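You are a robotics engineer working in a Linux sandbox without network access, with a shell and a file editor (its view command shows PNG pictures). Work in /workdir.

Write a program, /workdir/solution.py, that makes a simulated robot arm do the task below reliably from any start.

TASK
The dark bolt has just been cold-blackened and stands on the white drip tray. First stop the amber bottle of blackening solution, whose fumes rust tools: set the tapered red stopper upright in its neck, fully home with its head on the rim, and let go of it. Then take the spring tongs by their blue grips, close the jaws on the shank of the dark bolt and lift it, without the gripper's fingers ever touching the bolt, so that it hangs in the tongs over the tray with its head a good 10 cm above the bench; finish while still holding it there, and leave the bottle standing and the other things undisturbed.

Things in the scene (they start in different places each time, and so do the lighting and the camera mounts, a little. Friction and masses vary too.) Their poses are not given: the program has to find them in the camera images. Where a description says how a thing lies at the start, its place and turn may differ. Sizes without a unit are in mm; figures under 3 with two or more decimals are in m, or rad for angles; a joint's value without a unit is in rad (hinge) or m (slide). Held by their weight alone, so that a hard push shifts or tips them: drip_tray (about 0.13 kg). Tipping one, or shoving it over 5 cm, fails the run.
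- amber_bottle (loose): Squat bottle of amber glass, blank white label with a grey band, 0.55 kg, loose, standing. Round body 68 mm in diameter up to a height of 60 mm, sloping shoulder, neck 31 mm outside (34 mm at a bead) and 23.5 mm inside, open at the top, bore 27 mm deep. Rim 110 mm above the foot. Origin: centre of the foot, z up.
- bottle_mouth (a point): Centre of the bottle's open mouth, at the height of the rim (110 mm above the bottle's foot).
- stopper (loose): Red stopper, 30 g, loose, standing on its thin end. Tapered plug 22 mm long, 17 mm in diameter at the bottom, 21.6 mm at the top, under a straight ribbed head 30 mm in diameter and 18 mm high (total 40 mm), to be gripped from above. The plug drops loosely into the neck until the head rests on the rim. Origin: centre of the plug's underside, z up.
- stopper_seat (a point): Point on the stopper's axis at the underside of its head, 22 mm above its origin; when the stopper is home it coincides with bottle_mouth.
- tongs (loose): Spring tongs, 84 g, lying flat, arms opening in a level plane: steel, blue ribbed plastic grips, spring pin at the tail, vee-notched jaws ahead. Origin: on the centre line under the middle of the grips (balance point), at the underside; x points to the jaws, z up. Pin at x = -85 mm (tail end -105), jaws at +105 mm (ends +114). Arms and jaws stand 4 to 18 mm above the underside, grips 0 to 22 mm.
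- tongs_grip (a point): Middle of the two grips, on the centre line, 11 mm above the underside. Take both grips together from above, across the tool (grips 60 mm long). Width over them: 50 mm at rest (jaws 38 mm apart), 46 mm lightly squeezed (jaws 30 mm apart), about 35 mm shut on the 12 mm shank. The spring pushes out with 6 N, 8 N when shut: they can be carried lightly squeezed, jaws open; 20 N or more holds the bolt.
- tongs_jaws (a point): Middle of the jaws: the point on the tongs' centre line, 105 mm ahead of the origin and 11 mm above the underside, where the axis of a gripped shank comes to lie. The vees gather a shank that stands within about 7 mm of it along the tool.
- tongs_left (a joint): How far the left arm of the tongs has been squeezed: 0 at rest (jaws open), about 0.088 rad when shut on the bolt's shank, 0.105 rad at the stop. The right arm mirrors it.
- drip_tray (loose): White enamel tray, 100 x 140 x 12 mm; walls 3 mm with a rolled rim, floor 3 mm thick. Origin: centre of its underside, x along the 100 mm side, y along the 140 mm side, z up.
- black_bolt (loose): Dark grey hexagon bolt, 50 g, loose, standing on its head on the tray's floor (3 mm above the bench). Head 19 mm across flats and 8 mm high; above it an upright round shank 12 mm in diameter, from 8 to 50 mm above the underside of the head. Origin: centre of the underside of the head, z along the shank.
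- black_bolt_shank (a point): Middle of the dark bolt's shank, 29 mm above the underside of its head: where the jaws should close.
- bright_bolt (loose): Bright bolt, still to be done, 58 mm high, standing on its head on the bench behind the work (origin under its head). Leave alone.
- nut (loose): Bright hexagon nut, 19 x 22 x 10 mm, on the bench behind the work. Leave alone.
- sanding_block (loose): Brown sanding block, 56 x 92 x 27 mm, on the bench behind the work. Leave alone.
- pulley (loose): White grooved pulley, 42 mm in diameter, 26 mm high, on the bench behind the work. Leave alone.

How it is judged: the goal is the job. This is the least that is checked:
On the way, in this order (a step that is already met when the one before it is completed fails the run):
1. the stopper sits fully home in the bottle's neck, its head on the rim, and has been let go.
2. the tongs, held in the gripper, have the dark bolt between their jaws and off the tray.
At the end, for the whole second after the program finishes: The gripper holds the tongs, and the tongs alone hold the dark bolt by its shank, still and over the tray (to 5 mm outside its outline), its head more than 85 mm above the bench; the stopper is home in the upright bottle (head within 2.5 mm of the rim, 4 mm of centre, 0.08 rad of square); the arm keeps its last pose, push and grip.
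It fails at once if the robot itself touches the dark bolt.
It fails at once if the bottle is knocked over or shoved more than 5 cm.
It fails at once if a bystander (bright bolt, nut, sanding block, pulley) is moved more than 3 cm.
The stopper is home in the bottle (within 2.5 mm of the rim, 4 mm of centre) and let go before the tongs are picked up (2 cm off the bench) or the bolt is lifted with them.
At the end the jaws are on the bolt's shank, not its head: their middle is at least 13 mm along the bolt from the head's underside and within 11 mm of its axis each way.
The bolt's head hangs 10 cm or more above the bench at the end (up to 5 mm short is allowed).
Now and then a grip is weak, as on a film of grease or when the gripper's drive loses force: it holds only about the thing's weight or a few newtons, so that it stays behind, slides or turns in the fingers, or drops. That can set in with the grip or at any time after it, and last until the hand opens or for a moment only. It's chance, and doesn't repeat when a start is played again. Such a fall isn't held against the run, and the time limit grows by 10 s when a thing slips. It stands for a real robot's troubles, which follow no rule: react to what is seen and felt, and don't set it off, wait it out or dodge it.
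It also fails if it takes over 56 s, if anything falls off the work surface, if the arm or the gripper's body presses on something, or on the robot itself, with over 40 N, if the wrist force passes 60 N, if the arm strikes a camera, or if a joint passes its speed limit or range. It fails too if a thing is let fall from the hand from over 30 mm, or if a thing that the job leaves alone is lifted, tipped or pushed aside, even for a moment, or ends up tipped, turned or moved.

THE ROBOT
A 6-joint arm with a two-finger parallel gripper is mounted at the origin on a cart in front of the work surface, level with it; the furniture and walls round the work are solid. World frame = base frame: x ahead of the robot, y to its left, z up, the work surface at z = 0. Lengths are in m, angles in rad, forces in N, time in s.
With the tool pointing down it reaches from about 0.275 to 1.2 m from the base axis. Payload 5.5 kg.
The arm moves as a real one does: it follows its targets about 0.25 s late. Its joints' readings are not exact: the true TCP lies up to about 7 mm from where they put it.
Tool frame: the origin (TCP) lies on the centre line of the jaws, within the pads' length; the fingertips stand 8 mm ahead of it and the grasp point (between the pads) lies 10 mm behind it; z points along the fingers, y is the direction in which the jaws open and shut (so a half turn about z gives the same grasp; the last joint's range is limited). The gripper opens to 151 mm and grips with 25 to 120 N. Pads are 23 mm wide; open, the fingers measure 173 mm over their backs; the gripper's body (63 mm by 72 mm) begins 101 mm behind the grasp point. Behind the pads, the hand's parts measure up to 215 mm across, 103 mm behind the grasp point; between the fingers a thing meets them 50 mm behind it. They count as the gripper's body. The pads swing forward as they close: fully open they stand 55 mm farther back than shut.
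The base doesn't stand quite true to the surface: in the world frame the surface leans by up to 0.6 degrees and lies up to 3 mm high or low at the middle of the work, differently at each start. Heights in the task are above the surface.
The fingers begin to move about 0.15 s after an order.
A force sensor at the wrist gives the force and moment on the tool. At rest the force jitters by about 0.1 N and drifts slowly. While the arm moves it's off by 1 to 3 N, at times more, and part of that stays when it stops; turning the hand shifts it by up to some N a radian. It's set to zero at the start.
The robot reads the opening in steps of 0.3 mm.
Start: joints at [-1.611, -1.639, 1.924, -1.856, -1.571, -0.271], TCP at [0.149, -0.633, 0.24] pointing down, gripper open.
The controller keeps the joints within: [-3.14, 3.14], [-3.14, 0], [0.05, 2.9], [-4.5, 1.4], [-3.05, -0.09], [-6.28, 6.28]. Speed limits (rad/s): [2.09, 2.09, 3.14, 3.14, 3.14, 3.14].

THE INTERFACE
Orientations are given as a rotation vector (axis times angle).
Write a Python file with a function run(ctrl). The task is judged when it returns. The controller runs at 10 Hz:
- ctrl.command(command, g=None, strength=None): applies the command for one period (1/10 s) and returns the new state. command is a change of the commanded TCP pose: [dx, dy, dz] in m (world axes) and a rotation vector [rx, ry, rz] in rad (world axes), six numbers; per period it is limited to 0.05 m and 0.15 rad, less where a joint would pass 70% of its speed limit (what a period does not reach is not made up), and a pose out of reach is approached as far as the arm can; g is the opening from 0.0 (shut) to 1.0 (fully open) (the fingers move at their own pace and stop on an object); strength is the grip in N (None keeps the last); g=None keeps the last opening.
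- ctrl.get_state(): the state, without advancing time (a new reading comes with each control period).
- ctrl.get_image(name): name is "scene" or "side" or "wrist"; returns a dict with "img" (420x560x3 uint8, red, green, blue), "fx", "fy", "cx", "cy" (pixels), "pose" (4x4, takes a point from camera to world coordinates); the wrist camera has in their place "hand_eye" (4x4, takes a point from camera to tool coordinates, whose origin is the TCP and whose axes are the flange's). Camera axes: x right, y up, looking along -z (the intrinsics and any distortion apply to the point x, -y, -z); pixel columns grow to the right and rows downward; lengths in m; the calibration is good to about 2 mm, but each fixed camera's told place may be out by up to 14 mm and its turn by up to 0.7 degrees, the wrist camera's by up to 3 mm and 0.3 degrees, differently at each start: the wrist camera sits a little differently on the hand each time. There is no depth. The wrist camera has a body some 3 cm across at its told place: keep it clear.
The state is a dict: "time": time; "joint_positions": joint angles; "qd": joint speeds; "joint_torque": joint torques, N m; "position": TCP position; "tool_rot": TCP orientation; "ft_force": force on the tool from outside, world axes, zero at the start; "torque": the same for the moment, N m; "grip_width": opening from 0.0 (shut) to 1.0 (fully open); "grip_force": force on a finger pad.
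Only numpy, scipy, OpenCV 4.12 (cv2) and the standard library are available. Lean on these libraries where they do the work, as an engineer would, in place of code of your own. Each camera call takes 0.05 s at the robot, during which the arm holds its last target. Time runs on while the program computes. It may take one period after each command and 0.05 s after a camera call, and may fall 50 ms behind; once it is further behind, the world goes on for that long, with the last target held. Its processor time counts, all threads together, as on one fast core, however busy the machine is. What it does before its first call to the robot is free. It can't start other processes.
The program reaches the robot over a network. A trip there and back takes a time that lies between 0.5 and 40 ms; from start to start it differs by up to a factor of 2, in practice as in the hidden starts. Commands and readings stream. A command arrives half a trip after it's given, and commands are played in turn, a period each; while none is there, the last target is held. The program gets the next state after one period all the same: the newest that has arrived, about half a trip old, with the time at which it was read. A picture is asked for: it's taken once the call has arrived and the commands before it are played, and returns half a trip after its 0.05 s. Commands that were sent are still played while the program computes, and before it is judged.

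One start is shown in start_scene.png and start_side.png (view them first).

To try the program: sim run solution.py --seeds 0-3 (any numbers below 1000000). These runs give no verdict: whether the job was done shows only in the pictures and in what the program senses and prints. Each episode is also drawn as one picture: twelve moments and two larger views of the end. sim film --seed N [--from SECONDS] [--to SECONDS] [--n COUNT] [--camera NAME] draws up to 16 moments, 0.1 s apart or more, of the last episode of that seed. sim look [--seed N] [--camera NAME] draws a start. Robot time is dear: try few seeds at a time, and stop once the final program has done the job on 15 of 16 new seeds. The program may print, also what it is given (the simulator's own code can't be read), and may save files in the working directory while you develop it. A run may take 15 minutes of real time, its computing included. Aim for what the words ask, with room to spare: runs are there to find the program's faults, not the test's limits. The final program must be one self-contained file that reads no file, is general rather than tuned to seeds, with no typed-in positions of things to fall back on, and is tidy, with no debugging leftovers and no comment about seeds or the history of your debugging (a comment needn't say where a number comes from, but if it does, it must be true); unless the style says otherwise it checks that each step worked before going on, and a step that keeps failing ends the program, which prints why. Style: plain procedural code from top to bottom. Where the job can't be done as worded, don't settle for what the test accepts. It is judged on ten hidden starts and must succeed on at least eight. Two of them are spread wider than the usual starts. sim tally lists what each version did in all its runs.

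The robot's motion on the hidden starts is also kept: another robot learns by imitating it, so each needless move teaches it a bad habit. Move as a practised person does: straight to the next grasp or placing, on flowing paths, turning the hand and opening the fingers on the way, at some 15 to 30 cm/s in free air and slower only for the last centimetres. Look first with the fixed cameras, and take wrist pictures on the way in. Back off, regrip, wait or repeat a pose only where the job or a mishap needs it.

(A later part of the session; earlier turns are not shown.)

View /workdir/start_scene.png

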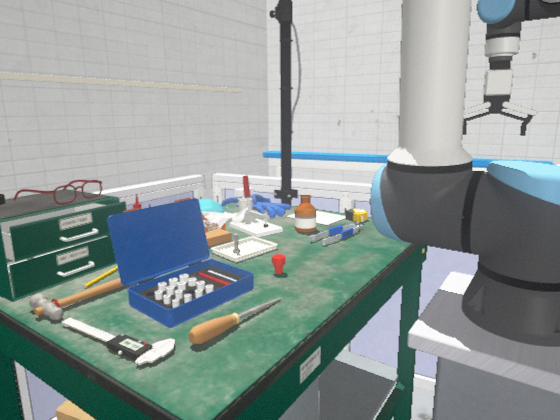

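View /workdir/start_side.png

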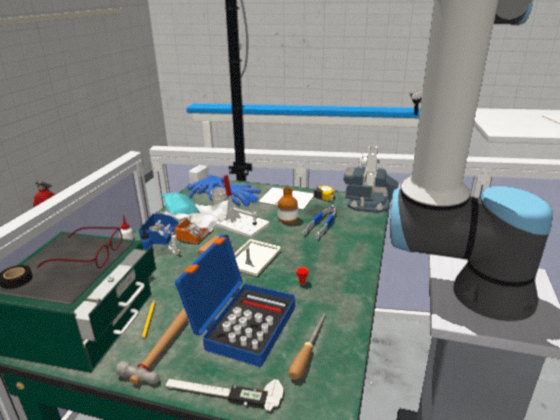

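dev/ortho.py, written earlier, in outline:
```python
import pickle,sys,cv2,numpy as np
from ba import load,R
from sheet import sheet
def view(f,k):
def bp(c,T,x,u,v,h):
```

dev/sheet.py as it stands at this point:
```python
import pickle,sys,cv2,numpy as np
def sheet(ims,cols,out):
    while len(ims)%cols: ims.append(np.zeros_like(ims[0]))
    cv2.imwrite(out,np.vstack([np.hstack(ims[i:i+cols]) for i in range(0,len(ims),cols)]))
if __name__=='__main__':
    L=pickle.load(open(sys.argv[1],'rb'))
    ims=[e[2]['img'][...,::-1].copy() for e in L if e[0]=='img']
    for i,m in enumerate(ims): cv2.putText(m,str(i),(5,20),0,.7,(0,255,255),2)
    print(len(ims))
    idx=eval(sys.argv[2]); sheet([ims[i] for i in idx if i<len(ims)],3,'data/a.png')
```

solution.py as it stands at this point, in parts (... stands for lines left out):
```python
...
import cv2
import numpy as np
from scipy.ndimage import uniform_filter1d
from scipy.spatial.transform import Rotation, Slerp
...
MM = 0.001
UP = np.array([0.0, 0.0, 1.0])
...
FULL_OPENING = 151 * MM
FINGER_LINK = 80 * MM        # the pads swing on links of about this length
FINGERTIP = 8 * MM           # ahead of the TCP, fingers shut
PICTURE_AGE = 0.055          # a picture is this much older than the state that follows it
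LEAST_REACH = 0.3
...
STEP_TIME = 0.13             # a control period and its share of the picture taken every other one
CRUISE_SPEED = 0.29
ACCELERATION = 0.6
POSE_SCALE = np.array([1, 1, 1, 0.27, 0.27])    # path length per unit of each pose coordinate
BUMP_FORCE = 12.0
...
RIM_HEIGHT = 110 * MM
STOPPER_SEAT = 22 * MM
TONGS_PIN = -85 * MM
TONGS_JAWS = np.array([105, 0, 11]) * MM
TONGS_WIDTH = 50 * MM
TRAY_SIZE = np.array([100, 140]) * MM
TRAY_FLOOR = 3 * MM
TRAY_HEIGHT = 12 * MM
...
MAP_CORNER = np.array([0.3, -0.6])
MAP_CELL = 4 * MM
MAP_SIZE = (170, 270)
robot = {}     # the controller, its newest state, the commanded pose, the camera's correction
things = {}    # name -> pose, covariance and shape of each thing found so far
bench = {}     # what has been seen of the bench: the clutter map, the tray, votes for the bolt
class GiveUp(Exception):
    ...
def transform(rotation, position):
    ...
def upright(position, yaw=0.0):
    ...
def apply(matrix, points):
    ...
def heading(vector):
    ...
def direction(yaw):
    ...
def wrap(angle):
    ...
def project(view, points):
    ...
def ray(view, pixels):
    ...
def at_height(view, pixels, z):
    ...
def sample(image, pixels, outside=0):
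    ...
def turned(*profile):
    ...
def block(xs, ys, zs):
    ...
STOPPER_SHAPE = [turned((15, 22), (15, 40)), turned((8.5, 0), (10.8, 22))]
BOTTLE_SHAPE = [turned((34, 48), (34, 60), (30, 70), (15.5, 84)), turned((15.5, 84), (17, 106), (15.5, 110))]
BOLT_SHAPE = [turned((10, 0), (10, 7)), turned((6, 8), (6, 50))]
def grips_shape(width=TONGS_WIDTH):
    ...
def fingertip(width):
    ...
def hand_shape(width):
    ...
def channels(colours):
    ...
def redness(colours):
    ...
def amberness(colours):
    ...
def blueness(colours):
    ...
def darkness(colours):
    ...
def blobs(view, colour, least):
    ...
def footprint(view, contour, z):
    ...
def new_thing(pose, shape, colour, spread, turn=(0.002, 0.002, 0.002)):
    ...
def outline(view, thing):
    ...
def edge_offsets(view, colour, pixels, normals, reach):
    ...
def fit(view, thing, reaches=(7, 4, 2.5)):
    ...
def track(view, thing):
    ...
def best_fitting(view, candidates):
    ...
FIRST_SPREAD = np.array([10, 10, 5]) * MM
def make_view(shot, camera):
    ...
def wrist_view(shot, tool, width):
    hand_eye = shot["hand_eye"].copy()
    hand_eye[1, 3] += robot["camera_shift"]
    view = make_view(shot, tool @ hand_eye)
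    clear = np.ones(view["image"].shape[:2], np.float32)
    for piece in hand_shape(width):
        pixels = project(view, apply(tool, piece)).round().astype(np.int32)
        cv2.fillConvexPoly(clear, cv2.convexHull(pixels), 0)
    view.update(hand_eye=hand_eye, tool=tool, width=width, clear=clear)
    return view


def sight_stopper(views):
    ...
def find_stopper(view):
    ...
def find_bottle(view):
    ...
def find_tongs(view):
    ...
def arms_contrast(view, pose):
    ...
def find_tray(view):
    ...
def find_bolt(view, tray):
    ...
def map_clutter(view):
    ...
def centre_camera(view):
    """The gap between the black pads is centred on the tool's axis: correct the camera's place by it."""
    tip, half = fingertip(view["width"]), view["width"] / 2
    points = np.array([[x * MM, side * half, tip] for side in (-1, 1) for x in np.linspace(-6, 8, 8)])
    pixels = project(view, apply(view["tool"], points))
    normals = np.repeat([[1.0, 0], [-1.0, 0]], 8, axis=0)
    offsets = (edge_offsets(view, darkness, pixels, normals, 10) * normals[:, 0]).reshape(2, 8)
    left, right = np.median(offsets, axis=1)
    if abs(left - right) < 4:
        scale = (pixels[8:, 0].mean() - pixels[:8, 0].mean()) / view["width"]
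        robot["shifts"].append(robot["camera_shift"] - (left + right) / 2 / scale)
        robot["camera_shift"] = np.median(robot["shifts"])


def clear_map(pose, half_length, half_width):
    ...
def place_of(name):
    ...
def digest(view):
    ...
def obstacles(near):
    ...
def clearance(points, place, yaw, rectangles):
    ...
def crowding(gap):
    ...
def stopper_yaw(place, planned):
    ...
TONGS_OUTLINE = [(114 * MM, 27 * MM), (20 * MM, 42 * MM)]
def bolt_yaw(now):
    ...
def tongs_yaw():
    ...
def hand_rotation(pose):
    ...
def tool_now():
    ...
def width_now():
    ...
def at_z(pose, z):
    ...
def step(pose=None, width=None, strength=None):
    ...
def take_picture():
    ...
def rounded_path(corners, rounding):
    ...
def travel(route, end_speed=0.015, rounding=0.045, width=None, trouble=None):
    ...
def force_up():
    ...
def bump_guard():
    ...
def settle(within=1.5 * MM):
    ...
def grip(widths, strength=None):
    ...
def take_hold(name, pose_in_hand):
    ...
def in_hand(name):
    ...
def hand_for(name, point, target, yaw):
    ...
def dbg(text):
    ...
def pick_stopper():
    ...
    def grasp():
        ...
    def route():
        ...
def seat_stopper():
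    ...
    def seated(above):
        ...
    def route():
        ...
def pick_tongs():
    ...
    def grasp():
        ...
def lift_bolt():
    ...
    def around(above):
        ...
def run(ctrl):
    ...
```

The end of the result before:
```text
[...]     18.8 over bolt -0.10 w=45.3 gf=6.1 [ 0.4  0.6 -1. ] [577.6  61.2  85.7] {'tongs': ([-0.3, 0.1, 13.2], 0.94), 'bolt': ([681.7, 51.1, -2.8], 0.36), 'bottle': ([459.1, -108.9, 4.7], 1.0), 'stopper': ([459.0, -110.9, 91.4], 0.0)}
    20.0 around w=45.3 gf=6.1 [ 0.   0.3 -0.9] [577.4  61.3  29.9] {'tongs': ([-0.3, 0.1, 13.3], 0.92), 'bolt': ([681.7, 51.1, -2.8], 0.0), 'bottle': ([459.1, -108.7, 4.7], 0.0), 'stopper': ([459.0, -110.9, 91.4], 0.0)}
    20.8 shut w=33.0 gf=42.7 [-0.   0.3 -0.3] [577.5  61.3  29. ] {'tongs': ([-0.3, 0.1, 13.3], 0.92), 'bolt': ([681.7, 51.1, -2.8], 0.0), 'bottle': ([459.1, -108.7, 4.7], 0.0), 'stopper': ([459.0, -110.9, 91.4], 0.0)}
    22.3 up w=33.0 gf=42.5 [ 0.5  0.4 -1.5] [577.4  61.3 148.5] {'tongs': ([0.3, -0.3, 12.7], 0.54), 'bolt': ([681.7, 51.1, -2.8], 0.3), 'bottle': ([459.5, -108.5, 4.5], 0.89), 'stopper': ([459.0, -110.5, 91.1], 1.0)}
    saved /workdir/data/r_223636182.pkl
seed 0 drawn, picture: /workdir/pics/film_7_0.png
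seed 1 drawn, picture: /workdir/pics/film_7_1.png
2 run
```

```bash
cd /workdir; cat > dev/show.py <<'E'
import sys,pickle; sys.path.insert(0,'dev'); sys.path.insert(0,'.')
from solution import *
from sheet import sheet
def digs(f): return [e for e in pickle.load(open(f,'rb')) if e[0]=='dig']
def draw(e):
    v=wrist_view(dict(img=e[1],hand_eye=e[2]['hand_eye'],fx=e[2]['focal'][0],fy=e[2]['focal'][1],cx=e[2]['centre'][0],cy=e[2]['centre'][1]),e[2]['tool'],e[2]['width'])
    im=e[1][...,::-1].copy()
    for n,th in e[3].items():
        vv=dict(v,camera=v['hand_eye']) if th['held'] else v
        try:
            for p in outline(vv,th)[1]: cv2.circle(im,tuple(p.round().astype(int)),0,(0,255,255))
        except Exception: pass
        if n=='tongs':
            p=project(vv,apply(th['pose'],np.array([.105,0,.018]))); cv2.drawMarker(im,tuple(p.round().astype(int)),(0,0,255),0,8)
    cv2.putText(im,'%.1f'%e[4],(5,410),0,.7,(0,255,255),2); return im
robot['camera_shift']=0
if __name__=='__main__':
    D=digs(sys.argv[1]); print('cpu max',max(e[5] for e in D))
    sheet([draw(min(D,key=lambda e:abs(e[4]-t))) for t in eval(sys.argv[2])],3,sys.argv[3] if len(sys.argv)>3 else 'data/a.png')
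E
python3 dev/show.py data/r_223633324.pkl "[5.6,8.4,9.6,10.6,11.1,13.6,17.2,18.6,20.9]"; python3 dev/show.py data/r_223636182.pkl "[6.9,9.9,10.8,12.8,13.2,15.3,18.8,20,22.3]" data/b.png
```

View /workdir/data/a.png

View /workdir/data/b.png

View /workdir/pics/film_7_0.png

```text
cpu max 0.045390978000000026
cpu max 0.04821368000000015
```

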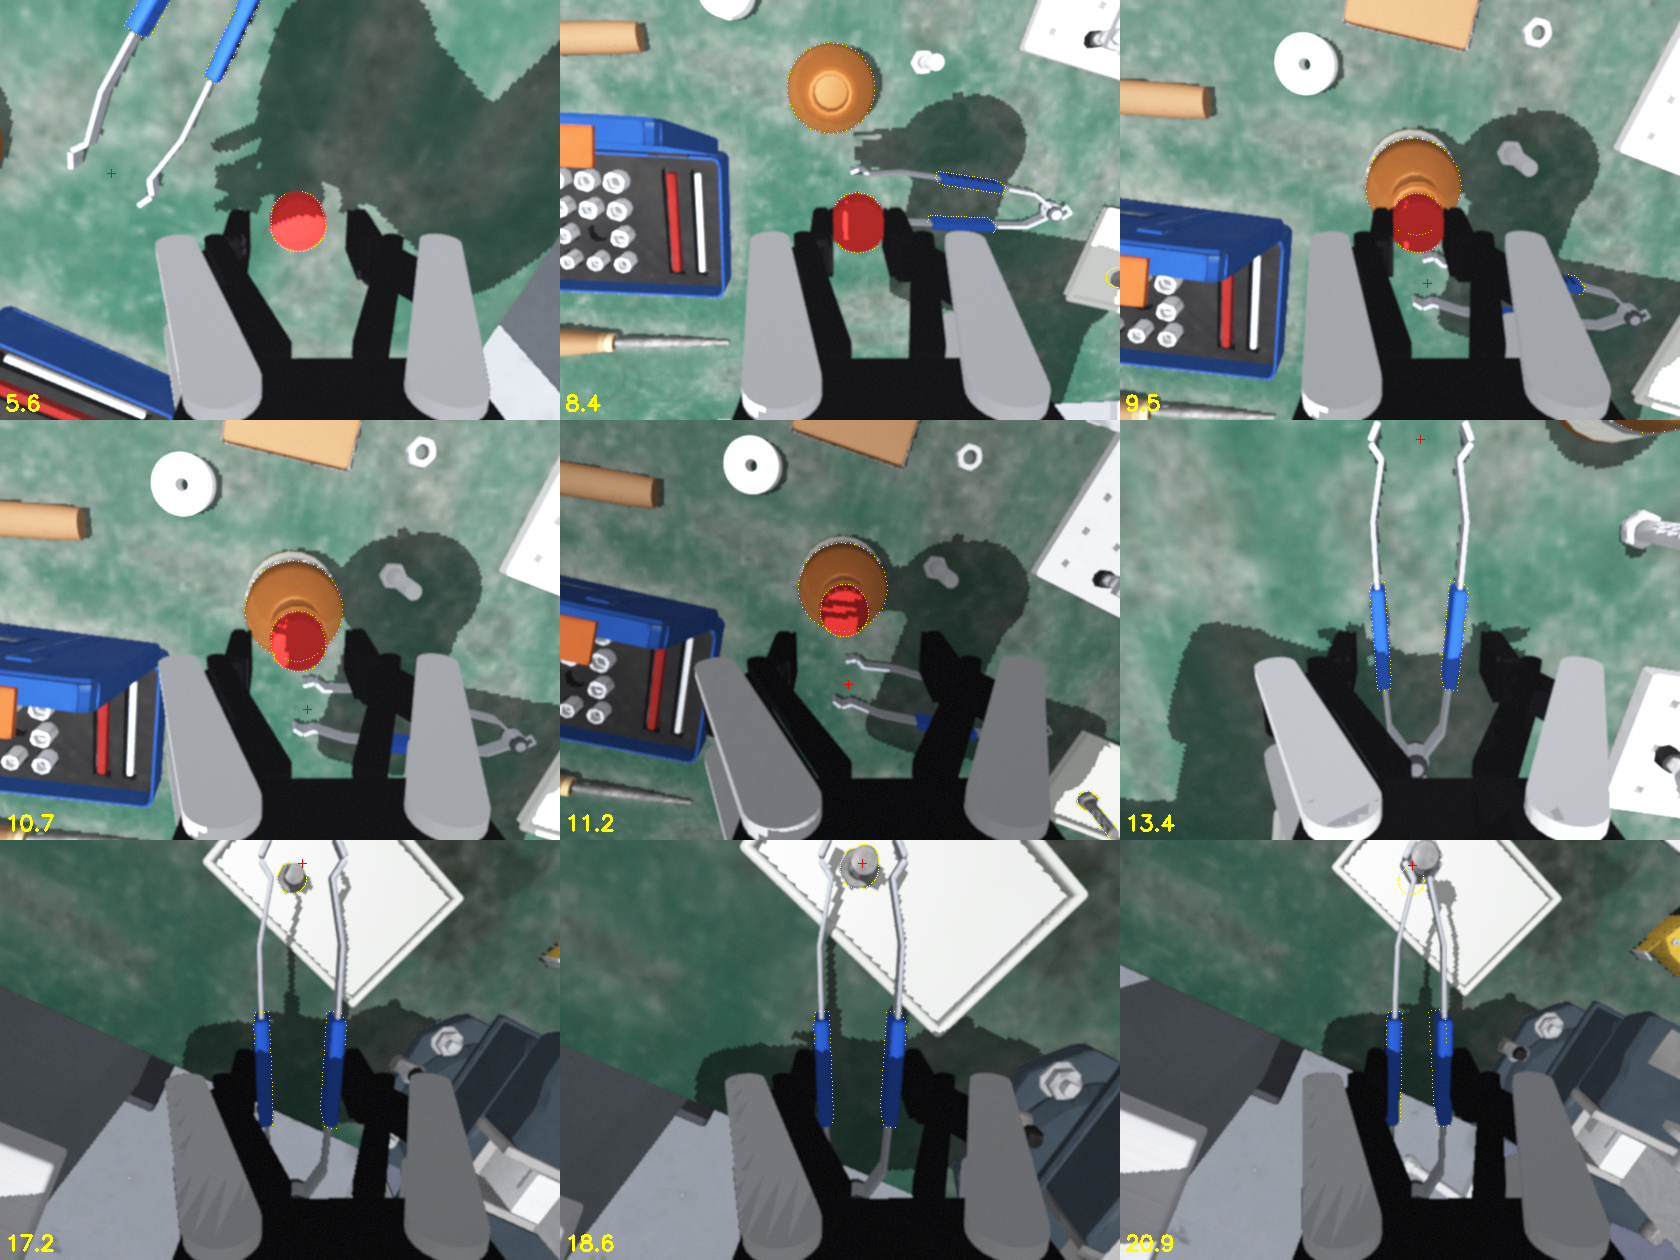

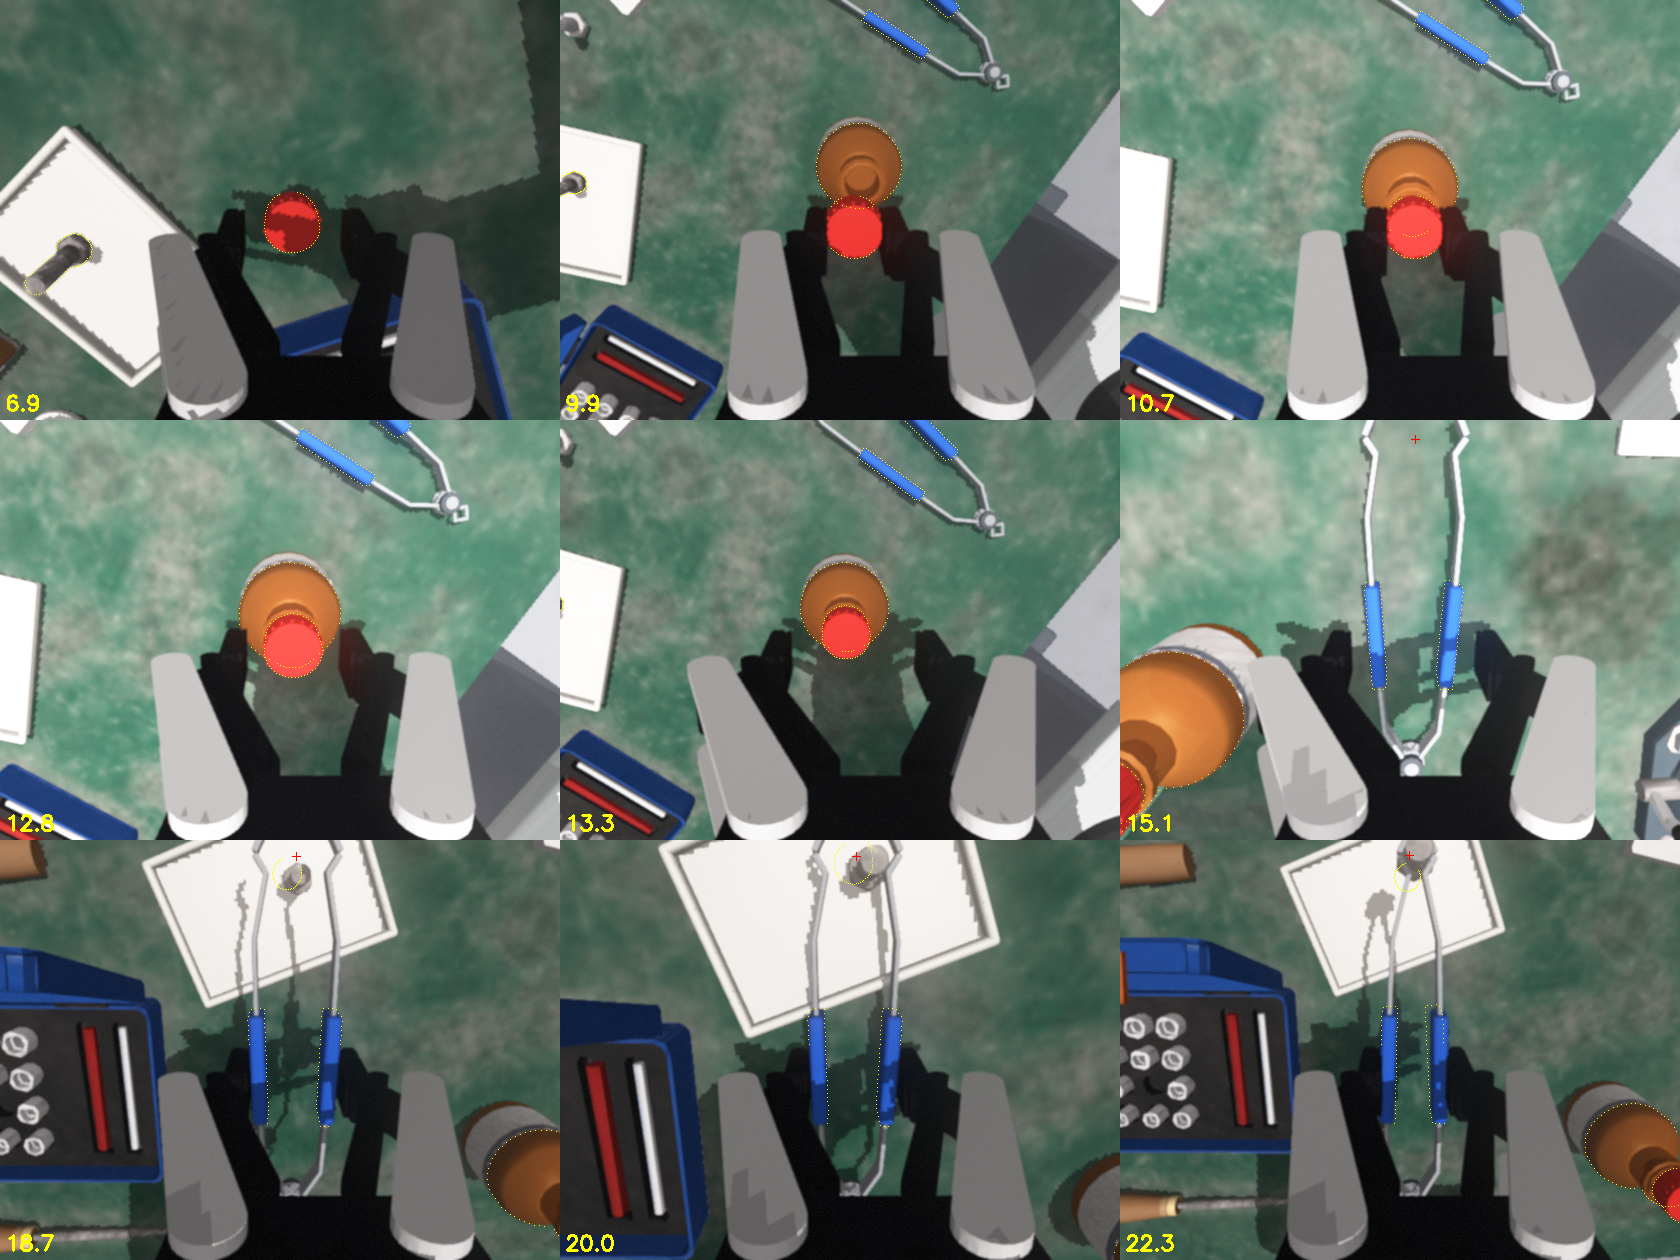

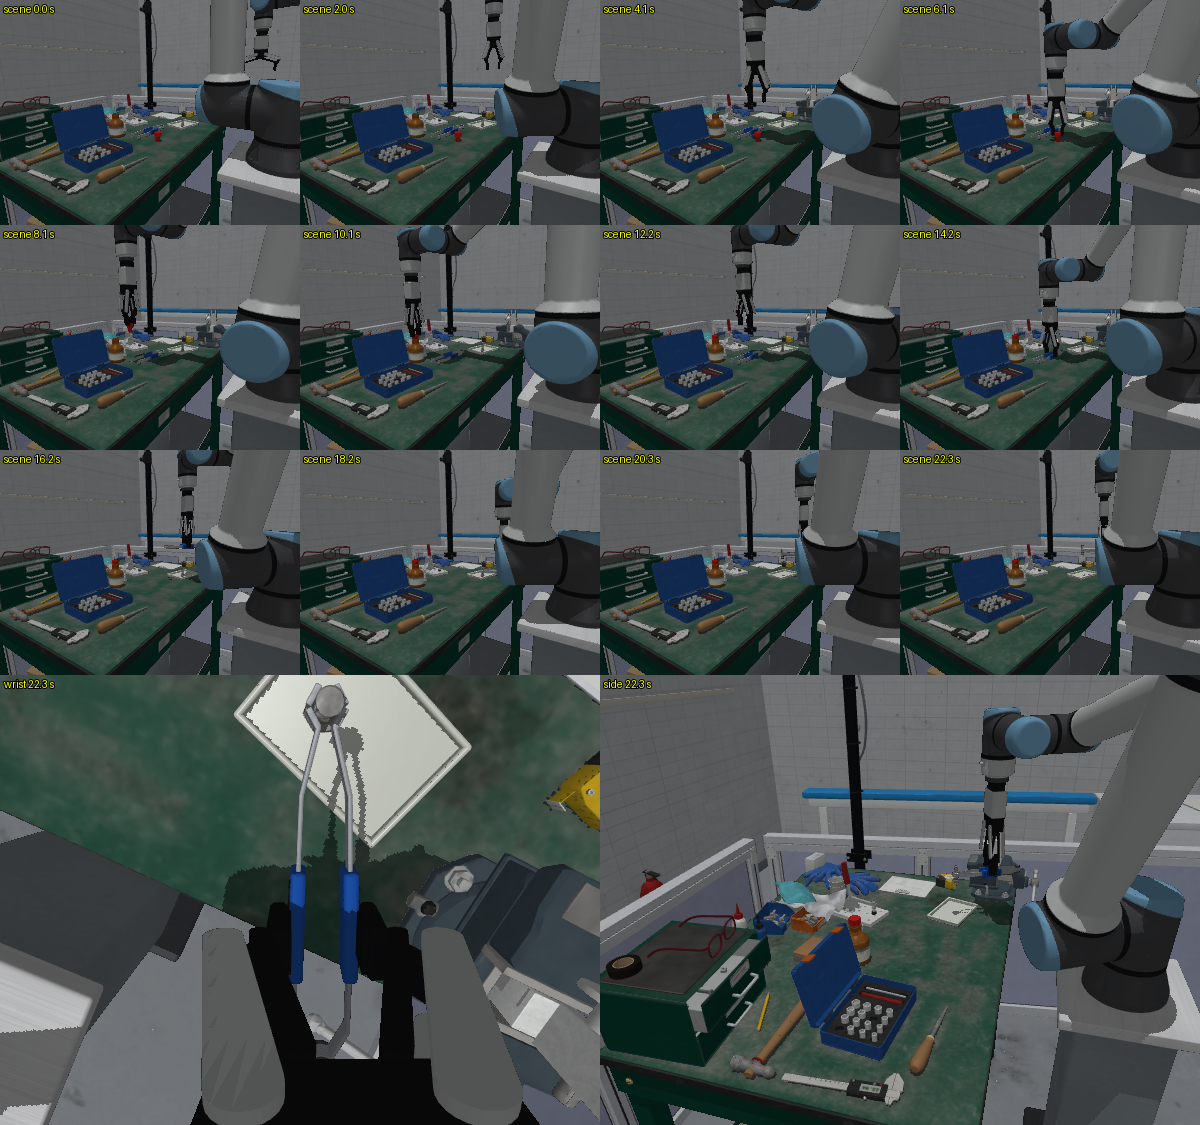

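```bash
cd /workdir; cat > dev/log.py <<'E'
import sys,pickle,numpy as np
from scipy.spatial.transform import Rotation as R
np.set_printoptions(precision=1,suppress=True,linewidth=200)
L=pickle.load(open(sys.argv[1],'rb')); a,b=map(float,sys.argv[2:4]); names=sys.argv[4:]
rows=[]
for e in L:
    if e[0]=='cmd' and not names: s=e[-1]; rows.append((s['time'],'%s cmd %s g=%s w=%.1f gf=%.1f F%s'%(s['position']*1000,e[1][:3]*1000,None if e[2] is None else round(e[2]*151,1),s['grip_width']*151,s['grip_force'],s['ft_force'])))
    if e[0]=='dig':
        for n in names:
            if n in e[3]:
                t=e[3][n]; r=R.from_matrix(t['pose'][:3,:3]); r=r*R.from_euler('x',np.pi) if t['held'] else r
                rows.append((e[4],'%s %s %s rot %s m=%.2f v=%.2f tcp %s'%(n,'H' if t['held'] else ' ',t['pose'][:3,3]*1000,np.degrees(r.as_rotvec()),t['match'],t.get('visible',0),e[2]['tool'][:3,3]*1000)))
for t,s in sorted(rows):
    if a<=t<=b: print('%.2f'%t,s)
E
A=data/r_223633324.pkl; B=data/r_223636182.pkl
python3 dev/log.py $A 5 7; python3 dev/log.py $A 9 10.5;  python3 dev/log.py $A 13.2 14.9; python3 dev/log.py $A 18.4 19.8; python3 dev/log.py $A 4 11.5 stopper; python3 dev/log.py $B 6 13.5 stopper; python3 dev/log.py $A 12.5 22 tongs; python3 dev/log.py $B 14.5 23 tongs
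python3 - <<'E'
import sys; sys.path.insert(0,'dev'); sys.argv=sys.argv[:1]
import numpy as np
from ortho import view
def tri(obs):
    A=np.zeros((3,3));b=np.zeros(3)
    for k,u,v in obs:
        c,T,x=view('data/s_222714816.pkl',k); d=T[:3,:3]@np.array([(u-c['cx'])/c['fx'],-(v-c['cy'])/c['fy'],-1]); d/=np.linalg.norm(d); M=np.eye(3)-np.outer(d,d); A+=M;b+=M@T[:3,3]
    print(np.linalg.solve(A,b).round(3))
tri([(5,283,252),(6,345,212),(7,405,183),(9,471,160)]); tri([(5,337,156),(6,421,110),(7,499,79)])
tri([(5,215,122),(6,305,72),(7,385,35)])
E
sim film --seed 0 --from 5.8 --to 7.0 --n 4 --camera scene
```

```text
5.12 [453.4  14.4  72.3] cmd [ 0.  -0.1 -7.9] g=None w=52.0 gf=0.0 F[-1.7 -0.1 -1. ]
5.22 [453.4  14.3  64.9] cmd [ 0.  -0.2 -5.6] g=None w=52.0 gf=0.0 F[ 0.5 -0.8  0.1]
5.38 [453.3  14.2  55.1] cmd [ 0.  -0.1 -4. ] g=None w=52.0 gf=0.0 F[-0.4  0.6 -0.2]
5.48 [453.4  14.1  50.7] cmd [-0.1 -0.  -2.8] g=None w=52.0 gf=0.0 F[-0.5 -0.4 -0.1]
5.64 [453.3  14.   45.3] cmd [-0.  -0.  -0.3] g=None w=52.0 gf=0.0 F[-0.8  0.2 -0.3]
5.74 [453.2  14.   43.4] cmd [0. 0. 0.] g=None w=52.0 gf=0.0 F[ 0.2 -0.3  0.1]
5.84 [453.2  14.   42.4] cmd [0. 0. 0.] g=40.0 w=52.0 gf=0.0 F[ 0.   0.  -0.3]
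5.94 [453.2  14.   41.9] cmd [0. 0. 0.] g=30.0 w=46.9 gf=0.0 F[ 0.1  0.1 -0.3]
6.04 [453.2  14.   41.7] cmd [0. 0. 0.] g=0.0 w=34.9 gf=0.0 F[ 0.   0.1 -0.2]
6.14 [453.5  13.8  41.8] cmd [0. 0. 0.] g=None w=27.9 gf=24.5 F[-1.4  0.4  6. ]
6.24 [453.6  13.8  41.8] cmd [0. 0. 0.] g=None w=27.9 gf=24.7 F[-1.8  0.7  6.6]
6.34 [453.5  13.9  42. ] cmd [-0.   0.  10.1] g=None w=27.9 gf=25.1 F[ 0.1  0.  -0.8]
6.51 [453.2  14.   47. ] cmd [ 0.   0.  20.3] g=None w=27.9 gf=25.1 F[-1.5 -0.3 -1.6]
6.61 [453.1  14.   55.2] cmd [ 0.2  0.  30. ] g=None w=27.9 gf=25.1 F[-0.9 -0.1 -2.2]
6.78 [454.2  13.8  81.6] cmd [ 5.5  1.1 26.2] g=None w=27.9 gf=25.1 F[-1.  -0.3 -1.1]
6.88 [456.   14.1  98.8] cmd [12.9  2.6 11.1] g=None w=28.2 gf=21.6 F[-0.3 -0.2  1.1]
9.07 [657.7  53.2 160.3] cmd [-0.1 -0.1 -5.2] g=None w=26.8 gf=28.6 F[-1.1 -0.9  0. ]
9.24 [657.7  53.1 151.3] cmd [-0.  -0.1 -3.7] g=None w=26.8 gf=28.6 F[-0.8 -0.1 -0.6]
9.34 [657.8  53.  147.5] cmd [ 0.3  0.  -2.6] g=None w=26.8 gf=28.6 F[-0.2  0.1 -0.3]
9.51 [657.8  53.1 142.5] cmd [ 0.1 -0.  -1.9] g=None w=26.8 gf=28.6 F[-0.8 -0.2 -0.9]
9.61 [657.9  53.  140.4] cmd [ 0.  -0.1 -0.1] g=None w=26.8 gf=28.6 F[-0.2 -0.6  0.1]
9.71 [658.  53. 139.] cmd [ 0.   0.  -0.9] g=None w=26.8 gf=28.6 F[-1.  -0.6 -0.6]
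9.81 [658.   52.9 138. ] cmd [ 0.   0.  -0.9] g=None w=26.8 gf=28.6 F[-0.8 -0.7 -0.2]
9.91 [658.4  52.9 137.5] cmd [ 0.   0.  -0.9] g=None w=26.8 gf=29.7 F[-2.6 -0.2 10.6]
10.01 [659.   52.8 137.4] cmd [0.  0.  2.7] g=50.0 w=26.8 gf=30.3 F[-3.9 -0.1 16.9]
10.11 [658.7  52.8 137.1] cmd [0. 0. 0.] g=None w=32.1 gf=0.0 F[-0.9 -0.6 -0.1]
10.21 [658.1  52.9 136.9] cmd [0. 0. 0.] g=None w=48.1 gf=0.0 F[-0.8 -0.2  0.1]
10.31 [658.1  52.9 137.1] cmd [0. 0. 0.] g=None w=50.0 gf=0.0 F[-0.6 -0.6  0.1]
10.41 [658.1  52.9 137.3] cmd [0. 0. 0.] g=None w=50.0 gf=0.0 F[-0.7 -0.3  0.3]
13.24 [544.8 -72.2  41.3] cmd [ 0.2  0.1 -5.2] g=None w=65.9 gf=0.0 F[-0.7 -0.8 -0.7]
13.41 [544.8 -72.1  31.5] cmd [ 0.1  0.  -3.7] g=None w=65.9 gf=0.0 F[-0.6 -0.5 -0.3]
13.51 [544.9 -72.1  27.5] cmd [ 0.2  0.  -2.5] g=None w=65.9 gf=0.0 F[-1.  -0.1 -0.1]
13.61 [545.  -72.1  24.1] cmd [0. 0. 0.] g=None w=65.9 gf=0.0 F[-0.5 -0.8 -0.4]
13.71 [545.  -72.1  21.8] cmd [0. 0. 0.] g=None w=65.9 gf=0.0 F[-0.7 -1.1 -0.4]
13.81 [545.1 -72.1  20.6] cmd [0. 0. 0.] g=56.0 w=65.9 gf=0.0 F[-0.6 -1.  -0.1]
13.91 [545.1 -72.1  20. ] cmd [0. 0. 0.] g=50.0 w=60.9 gf=0.0 F[-0.6 -0.8  0. ]
14.01 [545.2 -72.1  19.7] cmd [0. 0. 0.] g=45.0 w=51.1 gf=1.9 F[ 0.7 -0.2  3. ]
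14.11 [545.8 -72.3  20.1] cmd [0. 0. 0.] g=None w=46.1 gf=7.4 F[-1.1  0.5 14.4]
14.21 [546.  -72.4  20.3] cmd [0. 0. 0.] g=None w=45.3 gf=7.4 F[-1.9  0.7 12.9]
14.31 [546.  -72.4  20.3] cmd [0. 0. 0.] g=None w=45.3 gf=7.4 F[-2.2  0.8 13.3]
14.41 [545.9 -72.3  20.4] cmd [-0.   0.  10.1] g=None w=45.3 gf=6.1 F[ 1.  -0.8  3.1]
14.57 [545.  -72.   24.7] cmd [ 0.   0.  20.3] g=None w=45.3 gf=6.0 F[-0.6 -1.4 -1.9]
14.67 [544.9 -72.   33.1] cmd [ 0.   0.  30.4] g=None w=45.3 gf=6.0 F[-0.7 -0.7 -2.6]
14.82 [545.7 -72.3  58.8] cmd [ 0.   0.  37.7] g=None w=45.3 gf=6.0 F[-1.8 -0.4 -1.7]
18.49 [ 357.9 -285.9   35.4] cmd [0. 0. 0.] g=None w=45.3 gf=6.0 F[-0.7 -0.7 -0.7]
18.66 [ 357.9 -285.9   34.9] cmd [0. 0. 0.] g=42.0 w=45.3 gf=6.0 F[-0.6 -0.6 -0.9]
18.76 [ 358.  -285.9   34.8] cmd [0. 0. 0.] g=39.0 w=42.5 gf=6.3 F[-0.8 -0.6 -0.7]
18.86 [ 358.  -285.9   34.7] cmd [0. 0. 0.] g=37.0 w=39.4 gf=7.4 F[-0.7 -0.4 -0.8]
18.96 [ 357.9 -285.9   34.7] cmd [0. 0. 0.] g=35.0 w=37.4 gf=8.4 F[-0.7 -0.7 -0.7]
19.06 [ 357.9 -285.9   34.7] cmd [0. 0. 0.] g=33.0 w=35.5 gf=8.9 F[-0.8 -0.7 -0.7]
19.16 [ 358.  -285.9   34.7] cmd [0. 0. 0.] g=25.0 w=33.8 gf=25.7 F[-0.8 -0.8 -0.6]
19.26 [ 358.  -285.9   34.7] cmd [0. 0. 0.] g=None w=32.7 gf=42.1 F[-0.9 -0.6 -0.2]
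19.36 [ 358.  -285.9   34.8] cmd [0. 0. 0.] g=None w=32.7 gf=42.1 F[-1.  -0.6 -0.4]
19.46 [ 358.  -285.8   34.9] cmd [ 0.   0.  10.1] g=None w=32.7 gf=42.1 F[-0.6 -0.6 -1.1]
19.62 [ 357.9 -285.7   40.2] cmd [ 0.   0.  20.3] g=None w=32.7 gf=41.9 F[-0.6  0.4 -2.5]
19.73 [ 357.8 -285.7   48.5] cmd [ 0.   0.  30.4] g=None w=32.7 gf=42.0 F[-1.7 -0.1 -3.3]
4.07 stopper   [453.3  14.9   5.5] rot [0. 0. 0.] m=1.00 v=1.00 tcp [456.9   5.  210.9]
4.33 stopper   [453.2  14.7   6.3] rot [ 0.  0. -0.] m=1.00 v=1.00 tcp [454.1  13.7 179.1]
4.59 stopper   [453.2  14.3   6.6] rot [0. 0. 0.] m=0.98 v=1.00 tcp [454.1  14.8 140.6]
4.86 stopper   [453.3  14.1   6.7] rot [ 0.  0. -0.] m=1.00 v=1.00 tcp [453.5  14.8 107.6]
5.12 stopper   [453.3  14.    6.7] rot [ 0.  0. -0.] m=0.97 v=1.00 tcp [453.6  14.5  86.9]
5.38 stopper   [453.2  14.    6.9] rot [ 0.  0. -0.] m=0.95 v=1.00 tcp [453.4  14.3  64.7]
5.64 stopper   [453.2  13.9   6.9] rot [0. 0. 0.] m=0.98 v=1.00 tcp [453.4  14.1  50.5]
6.51 stopper H [-0.1  0.  35.2] rot [-0.  -0.3 -0. ] m=1.00 v=0.49 tcp [453.4  13.9  42.2]
6.78 stopper H [-0.4 -0.1 35.4] rot [-0.  -0.8 -0.1] m=1.00 v=0.48 tcp [453.1  14.   57. ]
7.04 stopper H [-0.9  0.1 35.6] rot [-0.1 -1.2 -0.2] m=1.00 v=0.50 tcp [456.6  14.2 100.8]
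7.30 stopper H [ 0.3  0.  35.9] rot [-0.1 -2.3 -0.1] m=0.66 v=0.53 tcp [473.3  17.6 134.2]
7.56 stopper H [-0.3 -0.  36.3] rot [-0.3 -3.8 -0.1] m=0.97 v=0.53 tcp [499.8  22.9 152.6]
7.83 stopper H [-1.1  0.1 36.6] rot [-0.5 -5.1  0. ] m=1.00 v=0.52 tcp [528.9  28.5 168.8]
8.09 stopper H [-1.6  0.2 36.8] rot [-0.5 -6.4  0. ] m=1.00 v=0.55 tcp [557.4  33.8 184.2]
8.36 stopper H [-2.3  0.3 37. ] rot [-0.7 -7.5  0. ] m=1.00 v=0.55 tcp [592.9  40.9 197.6]
8.62 stopper H [-2.8  0.4 37.1] rot [-0.9 -8.2  0.2] m=1.00 v=0.55 tcp [634.2  48.9 197.7]
8.97 stopper H [-3.   0.4 37.2] rot [-1.  -8.7  0.3] m=1.00 v=0.55 tcp [655.9  53.  177.5]
9.24 stopper H [-3.2  0.5 37.2] rot [-1.  -8.9  0.4] m=1.00 v=0.55 tcp [657.7  53.2 159.6]
9.51 stopper H [-3.3  0.5 37.3] rot [-1.1 -9.1  0.6] m=1.00 v=0.55 tcp [657.8  53.  147.1]
10.68 stopper   [658.1  52.7  94. ] rot [-0.  0.  0.] m=0.88 v=1.00 tcp [658.   52.9 137.9]
10.93 stopper   [658.1  52.8  93.5] rot [-0.  0.  0.] m=0.93 v=1.00 tcp [657.4  52.3 149.8]
11.19 stopper   [658.3  52.7  93.4] rot [-0.  0. -0.] m=0.98 v=1.00 tcp [651.4  45.1 173.5]
11.46 stopper   [657.9  52.   93.5] rot [-0.  0.  0.] m=0.97 v=1.00 tcp [633.7  26.1 180.3]
6.08 stopper   [546.4  83.5  -1.7] rot [0. 0. 0.] m=0.95 v=1.00 tcp [545.7  83.6 121.8]
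6.35 stopper   [546.6  83.4  -1. ] rot [ 0.  0. -0.] m=0.92 v=1.00 tcp [546.1  83.5  82.4]
6.62 stopper   [546.8  83.2  -0.5] rot [ 0.  0. -0.] m=0.82 v=1.00 tcp [546.2  83.5  56. ]
6.88 stopper   [546.8  83.1  -0.2] rot [ 0.  0. -0.] m=0.82 v=1.00 tcp [546.4  83.4  41.9]
7.75 stopper H [ 0.2  0.2 34.5] rot [ 0. -0.  0.] m=1.00 v=0.47 tcp [546.9  83.2  34.6]
8.02 stopper H [ 0.2  0.2 34.6] rot [-0. -0.  0.] m=1.00 v=0.47 tcp [546.5  83.3  48.5]
8.28 stopper H [ 0.2  0.2 34.7] rot [-0.  -0.2  0.1] m=1.00 v=0.47 tcp [546.7  81.3  93.4]
8.55 stopper H [ 0.1  0.3 34.7] rot [-0.2 -0.4  0.2] m=1.00 v=0.47 tcp [539.3  64.7 132.9]
8.82 stopper H [ 0.   0.3 34.8] rot [-0.1 -0.4  0.2] m=1.00 v=0.47 tcp [526.   36.3 153.9]
9.08 stopper H [-0.   0.3 34.8] rot [-0.1 -0.5  0.3] m=1.00 v=0.47 tcp [511.9   5.7 171. ]
9.35 stopper H [-0.1  0.4 34.8] rot [-0.1 -0.4  0.4] m=1.00 v=0.47 tcp [497.1 -27.2 186.8]
9.62 stopper H [-0.   0.4 34.8] rot [-0.  -0.4  0.5] m=1.00 v=0.49 tcp [478.1 -69.2 193.6]
9.88 stopper H [-0.2  0.3 34.8] rot [ 0.1 -0.5  0.7] m=1.00 v=0.49 tcp [465.4 -95.2 183. ]
10.15 stopper H [-0.1  0.3 34.8] rot [ 0.1 -0.4  0.8] m=1.00 v=0.47 tcp [ 461.6 -102.7  168.2]
10.42 stopper H [-0.1  0.4 34.7] rot [ 0.2 -0.4  0.8] m=1.00 v=0.49 tcp [ 461.  -104.2  153. ]
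10.68 stopper H [-0.1  0.3 34.7] rot [ 0.2 -0.3  0.7] m=1.00 v=0.47 tcp [ 460.7 -104.6  140.9]
12.75 stopper   [ 462.  -106.6   91.4] rot [ 0.  0. -0.] m=0.85 v=1.00 tcp [ 460.7 -105.1  123.3]
13.02 stopper   [ 462.  -106.7   91.3] rot [ 0.  0. -0.] m=0.90 v=1.00 tcp [ 460.8 -105.4  136.8]
13.28 stopper   [ 461.9 -106.5   91.1] rot [ 0.  0. -0.] m=0.97 v=1.00 tcp [ 462.4 -113.   167.4]
12.51 tongs   [544.5 -72.1   7.4] rot [-0.  -0.  81.4] m=0.95 v=1.00 tcp [553.9 -62.1 162.4]
12.88 tongs   [544.8 -72.2   7.5] rot [-0.1 -0.  81.5] m=0.91 v=1.00 tcp [545.6 -71.5  99.2]
13.14 tongs   [545.  -72.1   7.6] rot [-0.1 -0.  81.5] m=0.92 v=1.00 tcp [544.9 -72.2  64.6]
13.41 tongs   [545.2 -72.1   7.7] rot [-0.1 -0.  81.5] m=0.90 v=1.00 tcp [544.8 -72.2  40.5]
14.57 tongs H [-2.2  0.1 12.8] rot [ 0.   0.  -0.2] m=0.91 v=0.64 tcp [545.9 -72.3  20.5]
14.82 tongs H [-2.2  0.  13.2] rot [ 0.1 -0.  -0.3] m=0.90 v=0.64 tcp [544.9 -72.   33.6]
15.09 tongs H [-2.3  0.  13.6] rot [ 0.2 -0.  -0.3] m=0.92 v=0.64 tcp [545.8 -72.6  83. ]
15.36 tongs H [-2.4  0.1 14. ] rot [ 0.1  0.  -0.2] m=0.91 v=0.64 tcp [540.8 -79.1 143.5]
15.62 tongs H [-2.3  0.1 14.3] rot [ 0.2  0.1 -0.3] m=0.92 v=0.65 tcp [ 518.  -104.4  173.6]
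15.89 tongs H [-2.4  0.1 14.5] rot [ 0.2  0.2 -0.3] m=0.92 v=0.65 tcp [ 483.4 -143.1  179.3]
16.15 tongs H [-2.4  0.1 14.7] rot [ 0.1  0.3 -0.3] m=0.94 v=0.65 tcp [ 447.9 -183.2  180. ]
16.41 tongs H [-2.4  0.2 15. ] rot [-0.   0.5 -0.3] m=0.92 v=0.65 tcp [ 412.8 -225.2  180. ]
16.68 tongs H [-2.3  0.1 15.3] rot [ 0.   0.7 -0.3] m=0.94 v=0.65 tcp [ 380.3 -263.5  173. ]
16.94 tongs H [-2.5  0.1 15.5] rot [-0.   1.1 -0.3] m=0.95 v=0.65 tcp [ 363.  -282.4  143.7]
17.21 tongs H [-2.6  0.1 15.8] rot [-0.   1.4 -0.3] m=0.95 v=0.65 tcp [ 358.3 -286.7  111.6]
17.57 tongs H [-2.6  0.2 16. ] rot [ 0.   1.8 -0.3] m=0.96 v=0.65 tcp [ 357.5 -286.4   86.5]
17.82 tongs H [-2.5  0.2 16.2] rot [ 0.   2.  -0.3] m=0.96 v=0.65 tcp [ 357.7 -286.3   69.8]
18.09 tongs H [-2.4  0.2 16.4] rot [-0.1  2.2 -0.3] m=0.96 v=0.65 tcp [ 357.8 -286.1   51.3]
18.56 tongs H [-2.5  0.2 16.6] rot [-0.1  2.5 -0.3] m=0.95 v=0.65 tcp [ 357.9 -285.9   35.4]
19.62 tongs H [-2.6 -0.3 16.5] rot [-1.2  2.5 -1. ] m=0.52 v=0.66 tcp [ 357.9 -285.8   35.2]
19.88 tongs H [-2.9 -0.4 16.4] rot [-1.4  2.6 -1.6] m=0.62 v=0.65 tcp [ 357.8 -285.7   49. ]
20.14 tongs H [-3.  -0.4 16.4] rot [-1.5  2.6 -1.8] m=0.62 v=0.65 tcp [ 358.3 -286.6   91.3]
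20.41 tongs H [-3.1 -0.4 16.3] rot [-1.5  2.7 -1.9] m=0.56 v=0.65 tcp [ 358.3 -286.5  129.1]
20.88 tongs H [-3.  -0.3 16.4] rot [-1.5  2.8 -2.1] m=0.58 v=0.65 tcp [ 358.  -285.9  154. ]
14.61 tongs   [ 478.6 -231.5    2.5] rot [-0.1  0.  -4.8] m=0.97 v=1.00 tcp [ 479.  -230.   101.4]
14.88 tongs   [ 478.8 -231.6    3.2] rot [-0.1  0.  -4.8] m=0.93 v=1.00 tcp [ 478.8 -231.2   62.8]
15.14 tongs   [ 479.  -231.7    3.8] rot [-0.1  0.  -4.8] m=0.88 v=1.00 tcp [ 478.6 -231.3   36.9]
16.31 tongs H [-0.2  0.1 12.5] rot [ 0.1  0.  -0. ] m=0.94 v=0.66 tcp [ 479.4 -232.2   16.4]
16.57 tongs H [-0.3  0.1 12.7] rot [ 0.1  0.1 -0. ] m=0.94 v=0.66 tcp [ 478.7 -231.5   29.9]
16.84 tongs H [-0.3  0.2 12.8] rot [ 0.   0.2 -0.1] m=0.94 v=0.66 tcp [ 479.5 -232.    77.6]
17.11 tongs H [-0.3  0.2 12.8] rot [-0.1  0.3 -0.1] m=0.95 v=0.65 tcp [ 483.1 -223.9  139. ]
17.38 tongs H [-0.3  0.2 12.9] rot [ 0.   0.3 -0.1] m=0.95 v=0.65 tcp [ 496.6 -183.6  172. ]
17.64 tongs H [-0.3  0.1 12.9] rot [ 0.1  0.3 -0.1] m=0.92 v=0.65 tcp [ 518.7 -118.6  178.9]
17.91 tongs H [-0.3  0.1 13.1] rot [ 0.2  0.3 -0.1] m=0.94 v=0.65 tcp [542.4 -48.5 179.8]
18.18 tongs H [-0.4  0.1 13.1] rot [ 0.2  0.2 -0.1] m=0.94 v=0.66 tcp [564.1  16.  173.2]
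18.44 tongs H [-0.3  0.1 13.1] rot [ 0.2  0.2 -0.2] m=0.94 v=0.66 tcp [575.2  51.3 142. ]
18.71 tongs H [-0.3  0.1 13.2] rot [ 0.2  0.2 -0.2] m=0.94 v=0.66 tcp [577.5  59.9 107.1]
19.07 tongs H [-0.3  0.1 13.2] rot [ 0.2  0.2 -0.2] m=0.94 v=0.66 tcp [577.6  61.3  79.7]
19.34 tongs H [-0.3  0.1 13.3] rot [ 0.2  0.2 -0.2] m=0.94 v=0.66 tcp [577.7  61.3  62.1]
19.61 tongs H [-0.2  0.1 13.2] rot [ 0.3  0.2 -0.2] m=0.94 v=0.66 tcp [577.5  61.3  44.5]
19.98 tongs H [-0.3  0.1 13.3] rot [ 0.3  0.3 -0.2] m=0.92 v=0.66 tcp [577.4  61.3  30.3]
21.04 tongs H [ 0.  -0.3 13.1] rot [-0.7  0.2 -1. ] m=0.56 v=0.67 tcp [577.4  61.3  29.4]
21.31 tongs H [ 0.  -0.5 13. ] rot [-0.7  0.1 -1.2] m=0.52 v=0.68 tcp [577.2  61.3  43.4]
21.57 tongs H [ 0.  -0.5 13. ] rot [-0.7  0.1 -1.2] m=0.50 v=0.67 tcp [578.   61.2  86.2]
21.84 tongs H [ 0.2 -0.2 12.9] rot [-1.2 -0.  -1.3] m=0.54 v=0.66 tcp [578.   61.2 123.1]
22.31 tongs H [ 0.3 -0.3 12.7] rot [-0.9 -0.1 -1.5] m=0.54 v=0.67 tcp [577.4  61.3 148.3]
[ 0.221 -0.353  0.01 ]
[ 0.221 -0.494  0.067]
[ 0.343 -0.478  0.051]
picture: /workdir/pics/part_0_0.png
```

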